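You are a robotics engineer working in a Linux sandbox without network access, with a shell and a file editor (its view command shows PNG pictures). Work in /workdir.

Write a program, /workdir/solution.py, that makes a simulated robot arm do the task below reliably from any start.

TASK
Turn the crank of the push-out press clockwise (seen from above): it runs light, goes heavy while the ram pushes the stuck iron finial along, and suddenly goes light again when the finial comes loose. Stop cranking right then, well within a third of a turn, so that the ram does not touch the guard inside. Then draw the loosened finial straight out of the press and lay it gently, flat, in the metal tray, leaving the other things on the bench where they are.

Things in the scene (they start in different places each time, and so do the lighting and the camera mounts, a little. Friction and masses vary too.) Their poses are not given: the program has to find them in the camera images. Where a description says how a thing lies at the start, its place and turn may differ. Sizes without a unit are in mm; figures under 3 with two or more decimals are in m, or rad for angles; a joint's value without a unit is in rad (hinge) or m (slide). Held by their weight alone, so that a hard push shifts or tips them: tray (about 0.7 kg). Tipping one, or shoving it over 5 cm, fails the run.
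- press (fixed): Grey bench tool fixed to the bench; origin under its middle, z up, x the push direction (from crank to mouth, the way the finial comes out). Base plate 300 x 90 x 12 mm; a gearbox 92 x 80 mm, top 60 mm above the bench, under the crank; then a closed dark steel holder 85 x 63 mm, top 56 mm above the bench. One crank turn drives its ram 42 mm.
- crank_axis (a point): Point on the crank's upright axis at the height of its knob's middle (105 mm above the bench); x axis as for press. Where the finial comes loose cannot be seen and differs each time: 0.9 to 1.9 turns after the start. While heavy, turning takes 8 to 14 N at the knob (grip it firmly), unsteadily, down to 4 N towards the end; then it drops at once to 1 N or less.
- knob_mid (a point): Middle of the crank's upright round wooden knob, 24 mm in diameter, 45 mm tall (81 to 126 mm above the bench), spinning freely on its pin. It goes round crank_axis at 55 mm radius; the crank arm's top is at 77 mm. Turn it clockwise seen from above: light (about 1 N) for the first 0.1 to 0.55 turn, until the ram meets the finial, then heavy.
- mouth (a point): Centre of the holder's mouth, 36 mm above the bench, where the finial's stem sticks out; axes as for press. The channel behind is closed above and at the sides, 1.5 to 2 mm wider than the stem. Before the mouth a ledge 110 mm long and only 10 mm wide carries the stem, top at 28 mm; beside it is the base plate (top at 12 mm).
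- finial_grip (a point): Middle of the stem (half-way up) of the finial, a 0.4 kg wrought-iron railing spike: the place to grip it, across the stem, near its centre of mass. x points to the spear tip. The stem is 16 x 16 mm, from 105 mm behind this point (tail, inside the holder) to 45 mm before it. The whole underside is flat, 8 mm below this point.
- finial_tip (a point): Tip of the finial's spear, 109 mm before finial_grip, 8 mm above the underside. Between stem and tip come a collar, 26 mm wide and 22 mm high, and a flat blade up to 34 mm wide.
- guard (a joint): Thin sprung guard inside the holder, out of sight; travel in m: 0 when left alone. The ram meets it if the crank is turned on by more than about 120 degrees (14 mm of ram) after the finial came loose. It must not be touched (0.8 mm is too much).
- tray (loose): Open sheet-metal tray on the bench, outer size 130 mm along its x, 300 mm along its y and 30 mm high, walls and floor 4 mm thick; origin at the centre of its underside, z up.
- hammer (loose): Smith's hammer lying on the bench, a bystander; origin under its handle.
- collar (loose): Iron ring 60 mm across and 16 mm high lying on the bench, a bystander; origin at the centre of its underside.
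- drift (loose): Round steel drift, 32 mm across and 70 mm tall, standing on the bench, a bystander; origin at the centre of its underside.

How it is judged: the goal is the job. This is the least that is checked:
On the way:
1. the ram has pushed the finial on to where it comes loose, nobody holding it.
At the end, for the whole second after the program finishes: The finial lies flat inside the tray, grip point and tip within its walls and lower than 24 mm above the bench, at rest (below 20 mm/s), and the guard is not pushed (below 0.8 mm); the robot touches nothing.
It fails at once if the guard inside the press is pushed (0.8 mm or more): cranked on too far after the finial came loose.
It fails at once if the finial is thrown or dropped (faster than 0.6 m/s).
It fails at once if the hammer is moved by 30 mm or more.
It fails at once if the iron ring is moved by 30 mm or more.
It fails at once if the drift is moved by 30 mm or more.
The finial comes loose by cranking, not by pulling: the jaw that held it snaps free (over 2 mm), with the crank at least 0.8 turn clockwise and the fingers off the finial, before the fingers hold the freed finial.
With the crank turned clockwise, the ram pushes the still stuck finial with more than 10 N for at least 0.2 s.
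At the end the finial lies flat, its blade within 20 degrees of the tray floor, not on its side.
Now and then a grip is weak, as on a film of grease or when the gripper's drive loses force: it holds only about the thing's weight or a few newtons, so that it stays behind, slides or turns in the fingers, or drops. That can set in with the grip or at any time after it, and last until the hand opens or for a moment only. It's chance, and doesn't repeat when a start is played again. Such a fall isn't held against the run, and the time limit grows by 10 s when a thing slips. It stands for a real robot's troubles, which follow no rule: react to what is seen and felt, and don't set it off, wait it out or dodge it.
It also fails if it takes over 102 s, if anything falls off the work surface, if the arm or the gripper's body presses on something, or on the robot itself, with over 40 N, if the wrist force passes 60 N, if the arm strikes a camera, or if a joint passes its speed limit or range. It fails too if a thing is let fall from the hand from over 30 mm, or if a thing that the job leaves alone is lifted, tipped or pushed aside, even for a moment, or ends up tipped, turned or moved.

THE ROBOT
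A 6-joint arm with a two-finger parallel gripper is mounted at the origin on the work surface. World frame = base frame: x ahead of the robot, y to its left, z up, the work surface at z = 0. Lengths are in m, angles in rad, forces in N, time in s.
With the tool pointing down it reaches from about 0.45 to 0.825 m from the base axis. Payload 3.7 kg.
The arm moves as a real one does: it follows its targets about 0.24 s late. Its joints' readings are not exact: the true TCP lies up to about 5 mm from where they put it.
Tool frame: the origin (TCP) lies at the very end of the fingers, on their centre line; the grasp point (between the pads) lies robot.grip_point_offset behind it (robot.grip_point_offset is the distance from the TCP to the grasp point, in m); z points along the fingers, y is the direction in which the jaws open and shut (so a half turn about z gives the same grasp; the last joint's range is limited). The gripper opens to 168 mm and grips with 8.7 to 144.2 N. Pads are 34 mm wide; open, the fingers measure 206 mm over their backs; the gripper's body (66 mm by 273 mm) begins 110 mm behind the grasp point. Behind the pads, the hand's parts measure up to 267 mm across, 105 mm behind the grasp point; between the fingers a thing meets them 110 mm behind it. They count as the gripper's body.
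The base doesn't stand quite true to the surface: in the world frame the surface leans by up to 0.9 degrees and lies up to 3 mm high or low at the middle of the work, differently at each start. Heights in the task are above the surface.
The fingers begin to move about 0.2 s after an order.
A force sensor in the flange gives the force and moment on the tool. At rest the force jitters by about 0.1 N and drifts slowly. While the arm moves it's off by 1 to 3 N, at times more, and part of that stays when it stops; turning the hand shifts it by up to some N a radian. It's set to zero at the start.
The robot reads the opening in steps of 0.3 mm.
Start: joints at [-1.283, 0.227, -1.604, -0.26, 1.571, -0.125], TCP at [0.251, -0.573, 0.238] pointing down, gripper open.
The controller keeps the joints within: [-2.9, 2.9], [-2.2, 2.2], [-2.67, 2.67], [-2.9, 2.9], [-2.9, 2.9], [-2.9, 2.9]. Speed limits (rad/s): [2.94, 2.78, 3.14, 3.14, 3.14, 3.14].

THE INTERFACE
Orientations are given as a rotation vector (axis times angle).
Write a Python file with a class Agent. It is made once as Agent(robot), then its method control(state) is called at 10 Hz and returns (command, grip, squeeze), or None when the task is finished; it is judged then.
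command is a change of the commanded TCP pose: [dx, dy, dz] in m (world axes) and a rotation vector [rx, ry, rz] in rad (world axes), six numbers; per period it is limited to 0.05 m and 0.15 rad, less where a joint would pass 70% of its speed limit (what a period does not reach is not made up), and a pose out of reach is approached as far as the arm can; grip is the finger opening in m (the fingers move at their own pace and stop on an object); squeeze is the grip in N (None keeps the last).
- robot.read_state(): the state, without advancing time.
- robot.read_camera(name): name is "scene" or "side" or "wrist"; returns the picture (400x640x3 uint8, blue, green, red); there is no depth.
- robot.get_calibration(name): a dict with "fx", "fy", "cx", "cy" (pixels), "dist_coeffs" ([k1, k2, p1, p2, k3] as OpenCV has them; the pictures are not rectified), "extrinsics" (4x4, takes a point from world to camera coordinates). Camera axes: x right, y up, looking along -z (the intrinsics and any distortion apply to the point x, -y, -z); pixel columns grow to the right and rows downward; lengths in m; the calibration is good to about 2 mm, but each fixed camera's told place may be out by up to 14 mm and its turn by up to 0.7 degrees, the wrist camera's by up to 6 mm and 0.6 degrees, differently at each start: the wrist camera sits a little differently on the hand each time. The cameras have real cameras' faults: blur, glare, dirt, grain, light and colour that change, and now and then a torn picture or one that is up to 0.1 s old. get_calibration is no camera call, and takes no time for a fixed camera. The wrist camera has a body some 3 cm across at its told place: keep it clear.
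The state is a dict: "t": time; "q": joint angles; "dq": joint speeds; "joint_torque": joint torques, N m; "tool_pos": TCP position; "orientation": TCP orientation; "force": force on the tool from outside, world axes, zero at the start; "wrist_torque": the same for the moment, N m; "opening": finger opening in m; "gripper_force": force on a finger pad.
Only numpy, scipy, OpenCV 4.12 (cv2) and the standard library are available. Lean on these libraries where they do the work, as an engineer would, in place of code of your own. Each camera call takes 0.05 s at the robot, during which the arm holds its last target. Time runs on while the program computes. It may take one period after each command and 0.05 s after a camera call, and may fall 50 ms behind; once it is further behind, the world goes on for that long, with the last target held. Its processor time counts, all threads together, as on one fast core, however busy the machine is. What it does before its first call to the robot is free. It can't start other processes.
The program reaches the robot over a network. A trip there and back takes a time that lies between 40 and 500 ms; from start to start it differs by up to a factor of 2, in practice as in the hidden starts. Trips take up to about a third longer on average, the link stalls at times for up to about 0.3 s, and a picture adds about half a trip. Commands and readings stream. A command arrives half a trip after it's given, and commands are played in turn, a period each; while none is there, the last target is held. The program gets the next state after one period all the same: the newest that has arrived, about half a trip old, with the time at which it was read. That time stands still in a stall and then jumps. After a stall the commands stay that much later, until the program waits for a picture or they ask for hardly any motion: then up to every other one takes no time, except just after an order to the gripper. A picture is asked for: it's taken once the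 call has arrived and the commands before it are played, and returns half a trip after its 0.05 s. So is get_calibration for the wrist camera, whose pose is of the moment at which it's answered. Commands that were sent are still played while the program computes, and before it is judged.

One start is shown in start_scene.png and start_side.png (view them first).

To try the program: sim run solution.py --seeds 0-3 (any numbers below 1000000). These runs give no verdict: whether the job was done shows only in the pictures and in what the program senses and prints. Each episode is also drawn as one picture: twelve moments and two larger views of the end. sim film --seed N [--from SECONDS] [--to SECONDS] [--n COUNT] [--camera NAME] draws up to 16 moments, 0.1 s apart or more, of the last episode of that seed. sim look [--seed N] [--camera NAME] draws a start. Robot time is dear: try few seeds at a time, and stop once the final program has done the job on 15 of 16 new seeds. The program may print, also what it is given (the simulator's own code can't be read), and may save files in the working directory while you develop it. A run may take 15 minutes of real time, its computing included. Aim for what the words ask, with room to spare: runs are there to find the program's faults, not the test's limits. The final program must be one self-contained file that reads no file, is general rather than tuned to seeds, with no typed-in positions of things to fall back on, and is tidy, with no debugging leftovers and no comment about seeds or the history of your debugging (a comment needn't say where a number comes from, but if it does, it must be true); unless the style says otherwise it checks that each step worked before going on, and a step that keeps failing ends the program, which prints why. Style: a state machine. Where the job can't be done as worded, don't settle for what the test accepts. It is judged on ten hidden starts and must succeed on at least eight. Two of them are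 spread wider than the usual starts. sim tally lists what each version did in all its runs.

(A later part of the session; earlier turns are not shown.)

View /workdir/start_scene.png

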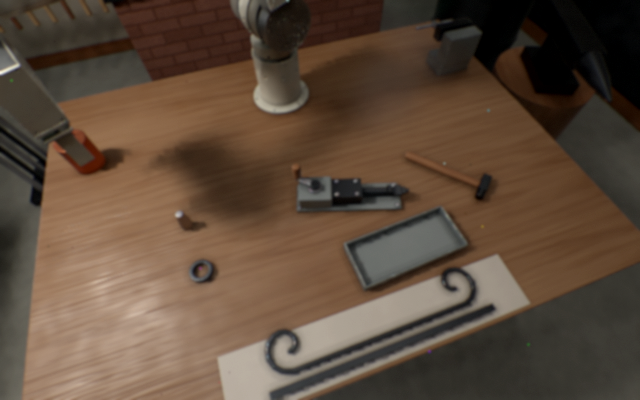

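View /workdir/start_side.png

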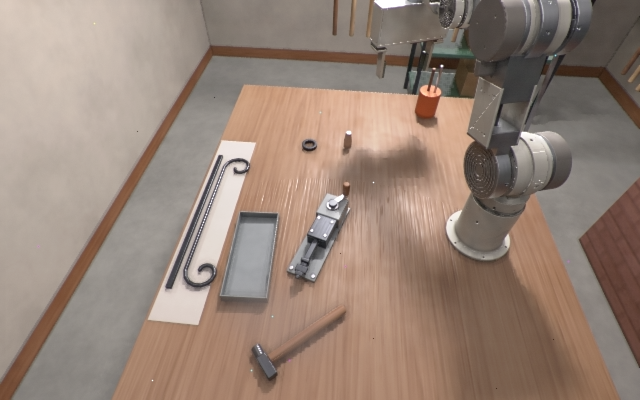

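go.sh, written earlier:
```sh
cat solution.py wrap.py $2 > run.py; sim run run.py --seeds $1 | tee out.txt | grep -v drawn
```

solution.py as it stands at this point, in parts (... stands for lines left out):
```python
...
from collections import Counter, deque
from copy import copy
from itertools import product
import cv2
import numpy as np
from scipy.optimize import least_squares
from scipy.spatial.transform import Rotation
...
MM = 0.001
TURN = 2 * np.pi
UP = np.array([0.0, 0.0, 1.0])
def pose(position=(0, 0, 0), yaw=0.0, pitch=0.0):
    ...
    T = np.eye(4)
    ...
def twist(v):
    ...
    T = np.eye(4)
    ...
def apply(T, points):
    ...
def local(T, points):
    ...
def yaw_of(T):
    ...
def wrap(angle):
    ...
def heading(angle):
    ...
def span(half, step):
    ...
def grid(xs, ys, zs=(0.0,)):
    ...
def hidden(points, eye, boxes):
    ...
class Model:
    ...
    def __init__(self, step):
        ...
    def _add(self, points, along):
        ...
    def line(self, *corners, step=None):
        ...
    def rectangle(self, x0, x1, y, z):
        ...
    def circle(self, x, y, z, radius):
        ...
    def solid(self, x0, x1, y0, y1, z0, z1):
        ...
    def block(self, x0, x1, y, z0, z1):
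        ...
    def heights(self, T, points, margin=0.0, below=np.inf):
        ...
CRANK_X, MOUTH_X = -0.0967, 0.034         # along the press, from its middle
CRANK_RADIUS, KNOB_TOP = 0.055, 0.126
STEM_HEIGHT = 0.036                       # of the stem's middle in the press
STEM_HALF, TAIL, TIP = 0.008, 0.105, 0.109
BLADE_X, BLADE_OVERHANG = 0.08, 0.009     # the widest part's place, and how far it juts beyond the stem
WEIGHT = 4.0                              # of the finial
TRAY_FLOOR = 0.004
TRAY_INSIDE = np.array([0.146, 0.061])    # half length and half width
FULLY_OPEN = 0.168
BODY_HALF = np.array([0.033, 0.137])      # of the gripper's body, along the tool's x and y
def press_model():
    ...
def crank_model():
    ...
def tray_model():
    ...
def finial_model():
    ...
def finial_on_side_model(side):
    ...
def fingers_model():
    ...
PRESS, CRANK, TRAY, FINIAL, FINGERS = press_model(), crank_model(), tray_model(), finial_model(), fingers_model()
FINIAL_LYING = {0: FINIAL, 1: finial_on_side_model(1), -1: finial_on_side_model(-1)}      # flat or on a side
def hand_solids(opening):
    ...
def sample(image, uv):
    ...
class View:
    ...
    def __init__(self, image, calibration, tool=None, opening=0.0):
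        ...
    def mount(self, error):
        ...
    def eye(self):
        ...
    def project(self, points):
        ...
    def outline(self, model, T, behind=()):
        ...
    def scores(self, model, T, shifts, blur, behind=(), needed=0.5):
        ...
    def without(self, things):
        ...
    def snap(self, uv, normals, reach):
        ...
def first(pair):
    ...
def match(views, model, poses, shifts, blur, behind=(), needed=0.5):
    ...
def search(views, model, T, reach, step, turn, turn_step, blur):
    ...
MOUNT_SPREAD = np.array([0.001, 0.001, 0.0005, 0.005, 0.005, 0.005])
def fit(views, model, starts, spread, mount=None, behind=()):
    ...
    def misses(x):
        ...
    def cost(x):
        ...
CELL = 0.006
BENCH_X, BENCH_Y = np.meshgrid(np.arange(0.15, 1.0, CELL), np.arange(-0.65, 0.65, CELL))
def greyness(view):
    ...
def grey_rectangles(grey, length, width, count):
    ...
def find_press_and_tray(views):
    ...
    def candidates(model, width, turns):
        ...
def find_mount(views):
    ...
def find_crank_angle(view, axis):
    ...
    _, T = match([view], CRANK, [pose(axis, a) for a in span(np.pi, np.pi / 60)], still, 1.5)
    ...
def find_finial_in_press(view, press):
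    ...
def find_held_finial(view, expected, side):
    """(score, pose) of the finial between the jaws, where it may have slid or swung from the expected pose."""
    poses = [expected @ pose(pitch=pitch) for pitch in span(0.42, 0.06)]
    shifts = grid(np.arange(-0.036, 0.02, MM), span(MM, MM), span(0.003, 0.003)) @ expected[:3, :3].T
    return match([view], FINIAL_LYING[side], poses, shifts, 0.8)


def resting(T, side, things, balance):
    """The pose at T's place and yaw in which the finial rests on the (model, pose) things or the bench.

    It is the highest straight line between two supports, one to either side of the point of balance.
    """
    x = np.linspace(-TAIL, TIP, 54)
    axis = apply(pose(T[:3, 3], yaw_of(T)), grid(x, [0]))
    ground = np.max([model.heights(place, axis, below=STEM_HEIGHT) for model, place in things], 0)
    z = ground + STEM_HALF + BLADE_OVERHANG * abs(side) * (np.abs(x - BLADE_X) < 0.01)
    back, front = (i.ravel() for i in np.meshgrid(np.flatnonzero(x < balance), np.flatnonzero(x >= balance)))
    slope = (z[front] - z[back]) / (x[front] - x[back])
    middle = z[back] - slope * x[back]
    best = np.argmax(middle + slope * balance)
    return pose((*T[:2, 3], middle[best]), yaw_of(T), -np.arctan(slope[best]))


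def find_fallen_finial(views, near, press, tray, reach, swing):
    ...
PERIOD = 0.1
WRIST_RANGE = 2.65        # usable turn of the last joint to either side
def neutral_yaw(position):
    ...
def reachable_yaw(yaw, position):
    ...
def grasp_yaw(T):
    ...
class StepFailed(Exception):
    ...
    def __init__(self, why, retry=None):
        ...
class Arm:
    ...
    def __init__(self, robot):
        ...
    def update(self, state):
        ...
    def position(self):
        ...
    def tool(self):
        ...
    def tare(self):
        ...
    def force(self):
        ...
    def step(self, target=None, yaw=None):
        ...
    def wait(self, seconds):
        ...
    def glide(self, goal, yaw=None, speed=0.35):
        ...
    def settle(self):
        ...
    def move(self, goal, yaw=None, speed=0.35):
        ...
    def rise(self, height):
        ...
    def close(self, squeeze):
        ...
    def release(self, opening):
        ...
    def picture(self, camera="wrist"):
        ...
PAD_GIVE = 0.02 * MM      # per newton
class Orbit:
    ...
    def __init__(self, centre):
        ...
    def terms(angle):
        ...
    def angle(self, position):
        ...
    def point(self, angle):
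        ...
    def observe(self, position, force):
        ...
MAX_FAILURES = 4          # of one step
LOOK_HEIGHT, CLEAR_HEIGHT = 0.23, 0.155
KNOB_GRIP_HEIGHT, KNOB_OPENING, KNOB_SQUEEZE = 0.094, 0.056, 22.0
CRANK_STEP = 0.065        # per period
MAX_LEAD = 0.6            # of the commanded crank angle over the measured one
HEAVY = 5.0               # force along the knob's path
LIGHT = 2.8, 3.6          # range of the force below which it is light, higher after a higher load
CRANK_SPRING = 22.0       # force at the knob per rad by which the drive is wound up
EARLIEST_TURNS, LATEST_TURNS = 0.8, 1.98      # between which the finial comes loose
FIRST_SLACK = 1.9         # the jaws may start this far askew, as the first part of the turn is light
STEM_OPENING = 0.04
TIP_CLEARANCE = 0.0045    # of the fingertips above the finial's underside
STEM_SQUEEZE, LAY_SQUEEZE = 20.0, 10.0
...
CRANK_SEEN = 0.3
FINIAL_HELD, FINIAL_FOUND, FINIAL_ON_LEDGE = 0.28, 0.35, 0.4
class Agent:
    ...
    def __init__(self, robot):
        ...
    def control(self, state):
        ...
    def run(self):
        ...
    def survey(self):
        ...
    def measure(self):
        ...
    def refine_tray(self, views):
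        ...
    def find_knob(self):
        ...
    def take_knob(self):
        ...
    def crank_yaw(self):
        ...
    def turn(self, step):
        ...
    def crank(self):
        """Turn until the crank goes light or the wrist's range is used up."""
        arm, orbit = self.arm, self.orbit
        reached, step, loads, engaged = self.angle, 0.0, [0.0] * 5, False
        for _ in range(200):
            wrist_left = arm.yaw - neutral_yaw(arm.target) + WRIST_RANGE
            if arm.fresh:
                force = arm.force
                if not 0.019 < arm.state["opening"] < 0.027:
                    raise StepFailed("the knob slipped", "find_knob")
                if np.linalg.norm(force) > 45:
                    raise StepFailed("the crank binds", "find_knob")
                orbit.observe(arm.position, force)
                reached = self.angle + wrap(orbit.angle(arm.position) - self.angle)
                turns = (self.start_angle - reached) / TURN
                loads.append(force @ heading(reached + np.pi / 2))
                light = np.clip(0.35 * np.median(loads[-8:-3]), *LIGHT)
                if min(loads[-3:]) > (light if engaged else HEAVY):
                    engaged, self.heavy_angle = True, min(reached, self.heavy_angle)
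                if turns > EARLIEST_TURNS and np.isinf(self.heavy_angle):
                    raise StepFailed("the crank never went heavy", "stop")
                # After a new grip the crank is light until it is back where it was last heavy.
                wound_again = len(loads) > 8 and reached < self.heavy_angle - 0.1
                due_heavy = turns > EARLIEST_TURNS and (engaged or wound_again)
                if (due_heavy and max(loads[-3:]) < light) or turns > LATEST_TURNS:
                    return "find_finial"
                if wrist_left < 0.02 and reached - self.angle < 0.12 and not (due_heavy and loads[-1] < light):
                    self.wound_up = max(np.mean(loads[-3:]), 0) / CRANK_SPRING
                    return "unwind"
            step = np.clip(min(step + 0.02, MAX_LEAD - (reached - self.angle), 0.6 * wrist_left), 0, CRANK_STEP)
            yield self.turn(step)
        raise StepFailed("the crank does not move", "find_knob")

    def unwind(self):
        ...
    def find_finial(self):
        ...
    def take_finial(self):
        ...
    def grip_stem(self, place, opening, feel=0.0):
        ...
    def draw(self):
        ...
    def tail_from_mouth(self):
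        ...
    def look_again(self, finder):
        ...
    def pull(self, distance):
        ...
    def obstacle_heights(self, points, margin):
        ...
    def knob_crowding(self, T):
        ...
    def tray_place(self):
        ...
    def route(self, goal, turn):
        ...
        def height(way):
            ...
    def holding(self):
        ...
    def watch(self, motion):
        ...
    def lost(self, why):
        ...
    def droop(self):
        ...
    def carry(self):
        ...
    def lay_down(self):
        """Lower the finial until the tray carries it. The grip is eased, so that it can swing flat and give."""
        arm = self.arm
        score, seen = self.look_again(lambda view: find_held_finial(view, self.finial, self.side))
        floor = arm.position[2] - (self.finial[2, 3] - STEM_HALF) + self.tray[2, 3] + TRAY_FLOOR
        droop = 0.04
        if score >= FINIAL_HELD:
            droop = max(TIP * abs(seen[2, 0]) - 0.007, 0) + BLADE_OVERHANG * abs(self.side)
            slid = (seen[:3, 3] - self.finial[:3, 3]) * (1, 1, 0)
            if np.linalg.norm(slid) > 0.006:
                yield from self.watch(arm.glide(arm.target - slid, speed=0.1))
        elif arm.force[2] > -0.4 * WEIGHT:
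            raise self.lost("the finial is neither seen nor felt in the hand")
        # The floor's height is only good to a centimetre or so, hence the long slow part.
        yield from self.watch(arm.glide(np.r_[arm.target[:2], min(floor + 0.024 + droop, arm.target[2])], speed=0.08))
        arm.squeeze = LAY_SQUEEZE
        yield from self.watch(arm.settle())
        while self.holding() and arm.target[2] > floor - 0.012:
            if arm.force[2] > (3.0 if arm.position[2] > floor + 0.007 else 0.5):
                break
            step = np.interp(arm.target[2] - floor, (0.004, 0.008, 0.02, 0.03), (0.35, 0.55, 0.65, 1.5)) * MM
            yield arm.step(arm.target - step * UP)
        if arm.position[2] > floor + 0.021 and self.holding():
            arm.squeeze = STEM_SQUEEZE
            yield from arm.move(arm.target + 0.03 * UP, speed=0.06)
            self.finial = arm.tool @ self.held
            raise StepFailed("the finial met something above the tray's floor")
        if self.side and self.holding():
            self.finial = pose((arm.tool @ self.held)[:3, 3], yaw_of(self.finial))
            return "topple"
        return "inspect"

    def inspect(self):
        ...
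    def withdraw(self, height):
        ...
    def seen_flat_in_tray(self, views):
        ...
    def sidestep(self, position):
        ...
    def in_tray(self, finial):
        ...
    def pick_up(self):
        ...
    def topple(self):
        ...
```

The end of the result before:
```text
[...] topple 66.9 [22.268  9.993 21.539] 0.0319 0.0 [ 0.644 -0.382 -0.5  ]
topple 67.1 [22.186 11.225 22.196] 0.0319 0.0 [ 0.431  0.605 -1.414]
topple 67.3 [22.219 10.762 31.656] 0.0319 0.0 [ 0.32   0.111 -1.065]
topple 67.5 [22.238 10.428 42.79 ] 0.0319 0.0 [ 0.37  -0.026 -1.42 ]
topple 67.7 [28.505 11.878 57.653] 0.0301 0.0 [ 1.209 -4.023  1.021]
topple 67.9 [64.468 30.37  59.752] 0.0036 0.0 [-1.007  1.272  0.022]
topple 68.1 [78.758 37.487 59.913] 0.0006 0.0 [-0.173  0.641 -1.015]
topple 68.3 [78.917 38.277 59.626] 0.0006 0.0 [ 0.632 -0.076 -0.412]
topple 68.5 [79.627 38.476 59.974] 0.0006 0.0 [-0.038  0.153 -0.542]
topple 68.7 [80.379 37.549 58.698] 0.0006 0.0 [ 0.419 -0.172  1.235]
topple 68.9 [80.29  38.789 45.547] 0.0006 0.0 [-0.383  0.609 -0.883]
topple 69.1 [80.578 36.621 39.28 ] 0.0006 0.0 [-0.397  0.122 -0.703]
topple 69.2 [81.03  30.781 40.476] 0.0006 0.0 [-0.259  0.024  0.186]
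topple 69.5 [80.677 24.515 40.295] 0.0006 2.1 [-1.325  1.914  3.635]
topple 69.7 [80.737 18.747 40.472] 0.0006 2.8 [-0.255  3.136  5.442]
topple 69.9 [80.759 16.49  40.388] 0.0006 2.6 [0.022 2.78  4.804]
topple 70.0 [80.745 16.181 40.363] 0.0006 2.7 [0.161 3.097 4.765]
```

```bash
cd /workdir && cat > e.py <<'E'
exec(open('ed.py').read())
rep("self.finial = pose((arm.tool @ self.held)[:3, 3], yaw_of(self.finial))\n            return \"topple\"","self.finial = resting(arm.tool @ self.held, self.side, [(TRAY, self.tray)])\n            return \"topple\"")
rep("def resting(T, side, things, balance):","def resting(T, side, things, balance=0.0):")
save()
E
python3 e.py; awk 'length>120' solution.py; python3 -m pyflakes solution.py 2>&1 | head; grep -n -i "seed\|debug\|todo\|open(" solution.py
python3 - <<'E'
import ast,re
s=open('solution.py').read();t=ast.parse(s)
names={n.id for n in ast.walk(t) if isinstance(n,ast.Name) and isinstance(n.ctx,ast.Store)}|{n.name for n in ast.walk(t) if isinstance(n,(ast.FunctionDef,ast.ClassDef))}|{n.attr for n in ast.walk(t) if isinstance(n,ast.Attribute) and isinstance(n.ctx,ast.Store)}
print([n for n in names if len(re.findall(r'\b'+n+r'\b',s))<2])
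E
sh go.sh 101 inj.py; md5sum solution.py
```

```text
['control']
seed 101: ran (76.34 s, 3.2 s of it while the program computed)
  peaks (forces smoothed over 0.04 s; joint_speed as a share of its limit): {'wrist_N': 28.74, 'joint_speed': 0.43}
  printed:
    <press_and_tray 0.65 1.01> [0.0 survey] LOG 3461609020
    [0.9 measure] <mount [-2.9  0.2 -0.1]> <crank_angle 0.62> [7.4 take_knob] [11.7 crank] [22.2 unwind] [23.5 take_knob] [27.7 crank] [29.5 find_finial] {turns 1.07 over 30 deg, orbit [-1.5  1.3 -1.7]} <finial_in_press 0.58> [33.5 take_finial] !!ROLL [37.0 draw] [41.0 find_finial] <finial_in_press 0.25> find_finial failed: the finial is not seen on the ledge
    [42.9 inspect] <fallen_finial 0.47 side 1> [46.3 pick_up] [58.4 carry] <held_finial 0.48> [61.9 lay_down] [67.1 topple] [71.5 inspect] The finial lies in the tray.
    [74.4 done] 
1 run
a7c5fd27cf52b82d434aa6903be250e3  solution.py
```

```bash
cd /workdir && cat > e.py <<'E'
exec(open('ed.py').read())
rep('''or turns > LATEST_TURNS:
                    return "find_finial"''','''or turns > LATEST_TURNS:
                    print(f"Cranking ends after {(self.start_angle - self.angle) / TURN:.2f} turns, "
                          f"{np.degrees(self.heavy_angle - self.angle):.0f} degrees past the last heavy point.")
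                    return "find_finial"''')
save()
E
python3 e.py; md5sum solution.py; sim run solution.py --seeds 300-307 | tee fin1.txt
```

```text
593fb12b4e2143b99e035f5108213d0b  solution.py
seed 300: ran (57.07 s, 0.92 s of it while the program computed)
  peaks (forces smoothed over 0.04 s; joint_speed as a share of its limit): {'wrist_N': 28.9, 'joint_speed': 0.49}
  printed:
    Cranking ends after 1.48 turns, 27 degrees past the last heavy point.
    The finial lies in the tray.
seed 301: ran (69.15 s, 0.97 s of it while the program computed)
  peaks (forces smoothed over 0.04 s; joint_speed as a share of its limit): {'wrist_N': 26.45, 'joint_speed': 0.43}
  printed:
    Cranking ends after 1.60 turns, 27 degrees past the last heavy point.
    The finial lies in the tray.
seed 302: ran (67.33 s, 0.95 s of it while the program computed)
  peaks (forces smoothed over 0.04 s; joint_speed as a share of its limit): {'wrist_N': 28.75, 'joint_speed': 0.52}
  printed:
    Cranking ends after 1.71 turns, 30 degrees past the last heavy point.
    The finial lies in the tray.
seed 303: ran (72.03 s, 1.0 s of it while the program computed)
  peaks (forces smoothed over 0.04 s; joint_speed as a share of its limit): {'wrist_N': 23.7, 'joint_speed': 0.43}
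  printed:
    Cranking ends after 1.36 turns, 31 degrees past the last heavy point.
    draw failed: the finial slid in the fingers
    The finial lies in the tray.
seed 304: ran (59.01 s, 0.92 s of it while the program computed)
  peaks (forces smoothed over 0.04 s; joint_speed as a share of its limit): {'wrist_N': 24.13, 'joint_speed': 0.43}
  printed:
    Cranking ends after 1.15 turns, 28 degrees past the last heavy point.
    The finial lies in the tray.
seed 305: ran (72.79 s, 0.93 s of it while the program computed)
  peaks (forces smoothed over 0.04 s; joint_speed as a share of its limit): {'wrist_N': 28.4, 'joint_speed': 0.43}
  printed:
    Cranking ends after 1.67 turns, 14 degrees past the last heavy point.
    The finial lies in the tray.
seed 306: ran (67.22 s, 0.94 s of it while the program computed)
  peaks (forces smoothed over 0.04 s; joint_speed as a share of its limit): {'wrist_N': 20.93, 'joint_speed': 0.43}
  printed:
    Cranking ends after 1.58 turns, 28 degrees past the last heavy point.
    The finial lies in the tray.
seed 307: ran (64.4 s, 1.07 s of it while the program computed)
  peaks (forces smoothed over 0.04 s; joint_speed as a share of its limit): {'wrist_N': 22.74, 'joint_speed': 0.43}
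  printed:
    Cranking ends after 1.15 turns, 28 degrees past the last heavy point.
    draw failed: the finial slid in the fingers
    The finial lies in the tray.
seed 300 drawn, picture: /workdir/pics/film_72_300.png
seed 301 drawn, picture: /workdir/pics/film_72_301.png
seed 302 drawn, picture: /workdir/pics/film_72_302.png
seed 303 drawn, picture: /workdir/pics/film_72_303.png
seed 304 drawn, picture: /workdir/pics/film_72_304.png
seed 305 drawn, picture: /workdir/pics/film_72_305.png
seed 306 drawn, picture: /workdir/pics/film_72_306.png
seed 307 drawn, picture: /workdir/pics/film_72_307.png
8 run
```

```bash
cd /workdir && sim run solution.py --seeds 308-315 | tee fin2.txt
cat > ends.py <<'E'
import cv2,glob,sys,numpy as np,os
def f(s): return cv2.imread(max(glob.glob(f'pics/film_*_{s}.png'),key=os.path.getmtime))
for k,a in enumerate((300,308)):
    I=[]
    for s in range(a,a+8):
        im=f(s);t=np.hstack([cv2.resize(im[:225,:300],(300,225)),]);b=im[675:]
        left=np.vstack([im[:225,:300],im[450:675,900:]]);c=np.hstack([left,b[:,:600]]);cv2.putText(c,str(s),(320,50),0,1,(0,255,255),2);I.append(c)
    cv2.imwrite(f'ends{k}.png',np.vstack([np.hstack(I[i:i+2]) for i in range(0,8,2)]))
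E
python3 ends.py
```

View /workdir/ends0.png

View /workdir/ends1.png

```text
seed 308: ran (58.29 s, 0.93 s of it while the program computed)
  peaks (forces smoothed over 0.04 s; joint_speed as a share of its limit): {'wrist_N': 28.9, 'joint_speed': 0.43}
  printed:
    Cranking ends after 1.33 turns, 27 degrees past the last heavy point.
    The finial lies in the tray.
seed 309: ran (55.15 s, 0.97 s of it while the program computed)
  peaks (forces smoothed over 0.04 s; joint_speed as a share of its limit): {'wrist_N': 29.45, 'joint_speed': 0.44}
  printed:
    Cranking ends after 1.13 turns, 29 degrees past the last heavy point.
    The finial lies in the tray.
seed 310: ran (51.23 s, 0.97 s of it while the program computed)
  peaks (forces smoothed over 0.04 s; joint_speed as a share of its limit): {'wrist_N': 23.43, 'joint_speed': 0.5}
  printed:
    Cranking ends after 1.08 turns, 27 degrees past the last heavy point.
    The finial lies in the tray.
seed 311: ran (58.85 s, 1.03 s of it while the program computed)
  peaks (forces smoothed over 0.04 s; joint_speed as a share of its limit): {'wrist_N': 22.7, 'joint_speed': 0.43}
  printed:
    Cranking ends after 1.18 turns, 21 degrees past the last heavy point.
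    The finial lies in the tray.
seed 312: ran (64.61 s, 0.92 s of it while the program computed)
  peaks (forces smoothed over 0.04 s; joint_speed as a share of its limit): {'wrist_N': 28.67, 'joint_speed': 0.49}
  printed:
    Cranking ends after 1.69 turns, 28 degrees past the last heavy point.
    The finial lies in the tray.
seed 313: ran (70.68 s, 0.94 s of it while the program computed)
  peaks (forces smoothed over 0.04 s; joint_speed as a share of its limit): {'wrist_N': 28.29, 'joint_speed': 0.43}
  printed:
    Cranking ends after 1.62 turns, 30 degrees past the last heavy point.
    The finial lies in the tray.
seed 314: ran (62.32 s, 2.96 s of it while the program computed)
  peaks (forces smoothed over 0.04 s; joint_speed as a share of its limit): {'wrist_N': 29.72, 'joint_speed': 0.47}
  printed:
    Cranking ends after 1.36 turns, 32 degrees past the last heavy point.
    inspect failed: the finial is not seen
    The finial lies in the tray.
seed 315: ran (64.24 s, 0.94 s of it while the program computed)
  peaks (forces smoothed over 0.04 s; joint_speed as a share of its limit): {'wrist_N': 24.94, 'joint_speed': 0.43}
  printed:
    Cranking ends after 1.23 turns, 23 degrees past the last heavy point.
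    The finial lies in the tray.
seed 308 drawn, picture: /workdir/pics/film_80_308.png
seed 309 drawn, picture: /workdir/pics/film_80_309.png
seed 310 drawn, picture: /workdir/pics/film_80_310.png
seed 311 drawn, picture: /workdir/pics/film_80_311.png
seed 312 drawn, picture: /workdir/pics/film_80_312.png
seed 313 drawn, picture: /workdir/pics/film_80_313.png
seed 314 drawn, picture: /workdir/pics/film_80_314.png
seed 315 drawn, picture: /workdir/pics/film_80_315.png
8 run
```

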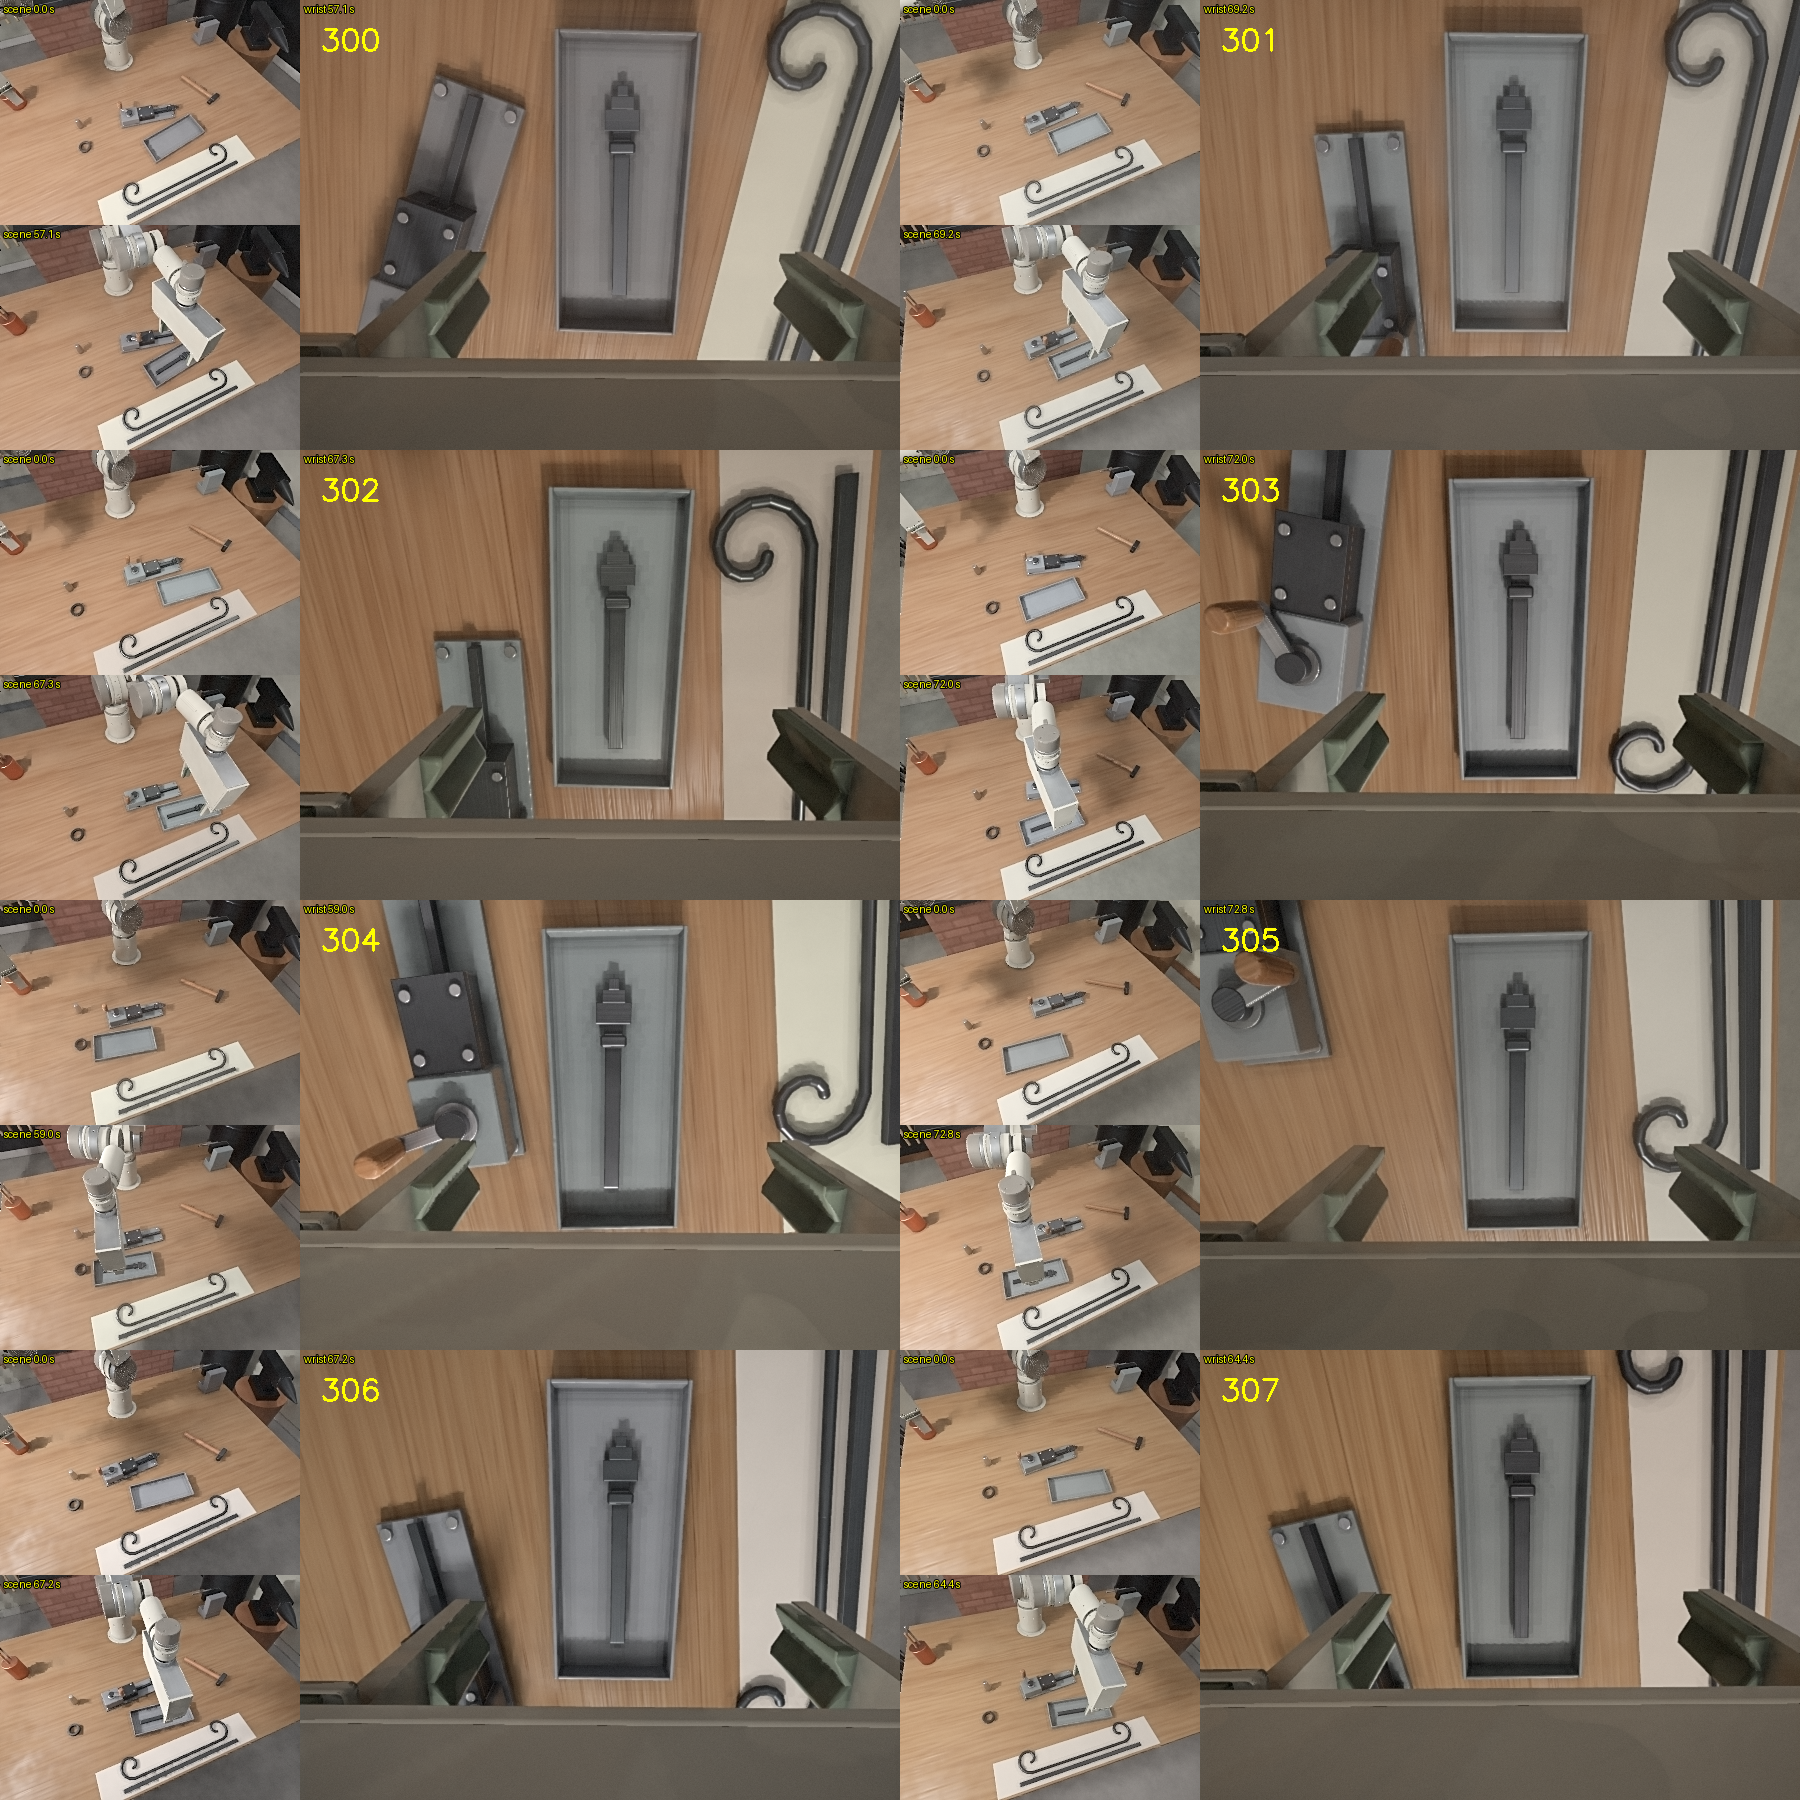

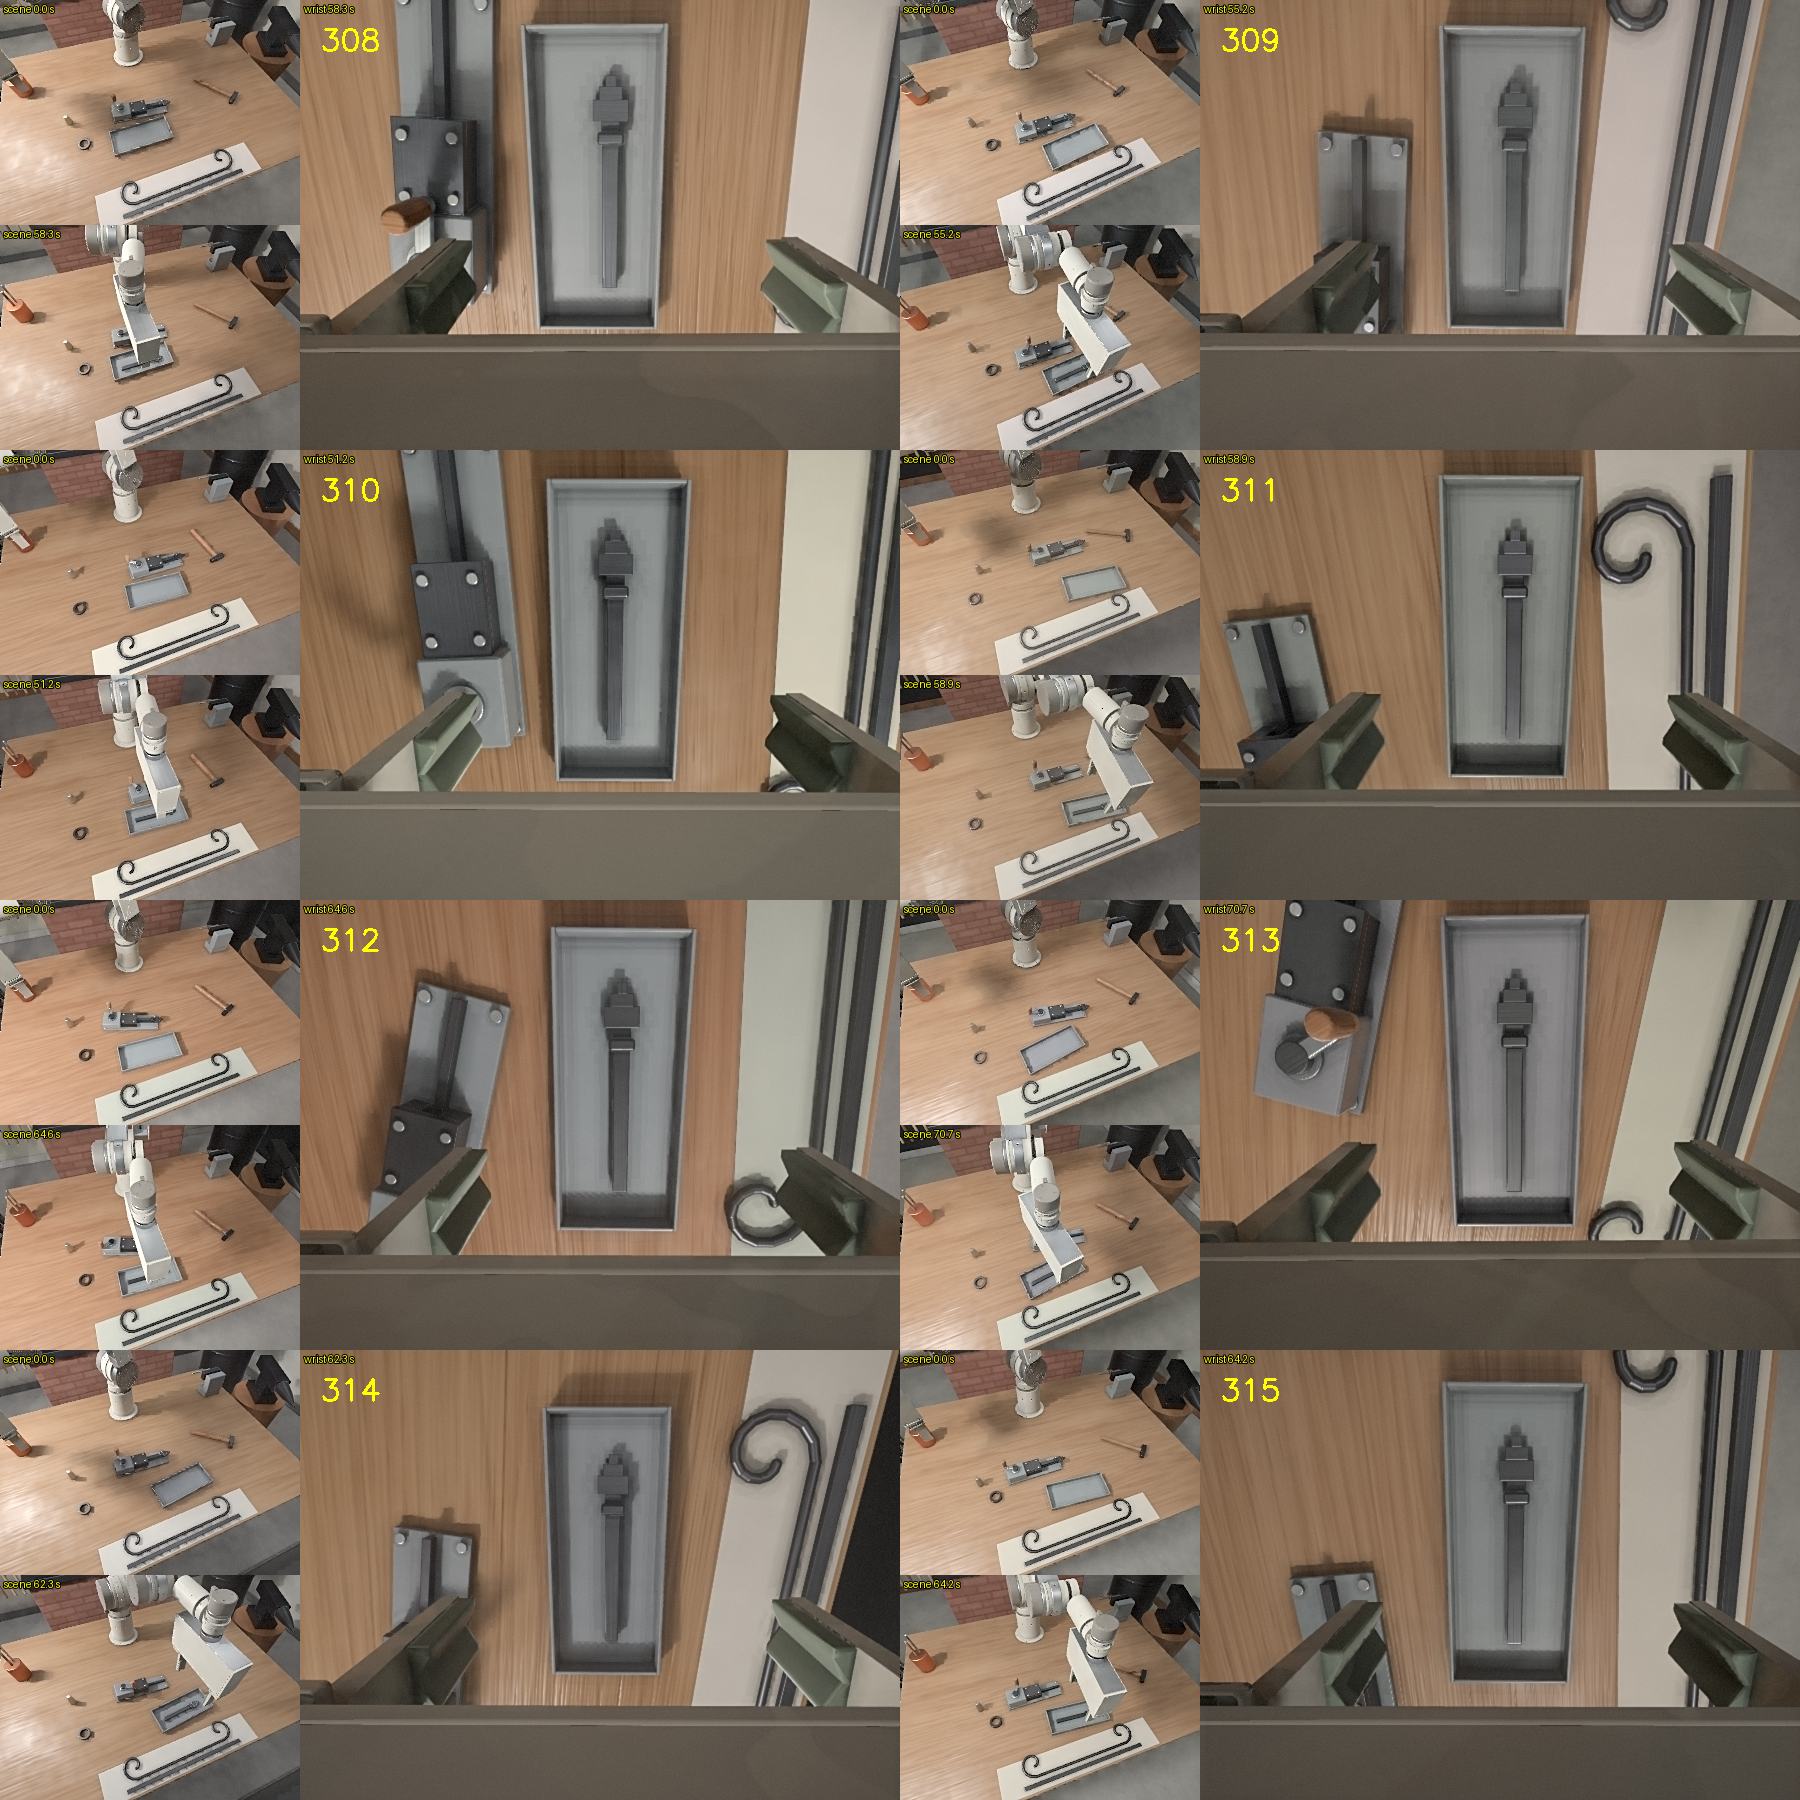

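```bash
cd /workdir && md5sum solution.py; awk 'length>120' solution.py; sim tally | tail -60
```

```text
593fb12b4e2143b99e035f5108213d0b  solution.py
versions 1-5: 22 runs
version 6, run.py: 4 runs, on seeds 0-3; peak wrist force 61 N, highest fall 0 mm, largest shift of a thing to be left alone 0 mm
version 7, run.py: 4 runs, on seeds 0-3; peak wrist force 28 N, highest fall 0 mm, largest shift of a thing to be left alone 0 mm
version 8, run.py: 4 runs, on seeds 0-3; peak wrist force 32 N, highest fall 55 mm, largest shift of a thing to be left alone 0 mm
version 9, run.py: 8 runs, on seeds 100-107; peak wrist force 34 N, highest fall 0 mm, largest shift of a thing to be left alone 0 mm
version 10, run.py: 8 runs, on seeds 200-207; peak wrist force 37 N, highest fall 0 mm, largest shift of a thing to be left alone 0 mm
version 11, run.py: 4 runs, on seeds 200-202,207; peak wrist force 33 N, highest fall 17 mm, largest shift of a thing to be left alone 0 mm
version 12, run.py: 2 runs, on seeds 2,201; peak wrist force 30 N, highest fall 0 mm, largest shift of a thing to be left alone 0 mm
version 13, run.py: 2 runs, on seeds 2,201; peak wrist force 30 N, highest fall 0 mm, largest shift of a thing to be left alone 0 mm
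version 14, run.py: 3 runs, on seeds 1,3,101; peak wrist force 29 N, highest fall 1 mm, largest shift of a thing to be left alone 0 mm
version 15, run.py: 2 runs, on seeds 3,101; peak wrist force 29 N, highest fall 1 mm, largest shift of a thing to be left alone 0 mm
version 16, run.py: 1 runs, on seeds 101; peak wrist force 29 N, highest fall 2 mm, largest shift of a thing to be left alone 0 mm
version 17, solution.py as it stands: 16 runs, on seeds 300-315; peak wrist force 30 N, highest fall 0 mm, largest shift of a thing to be left alone 0 mm
```

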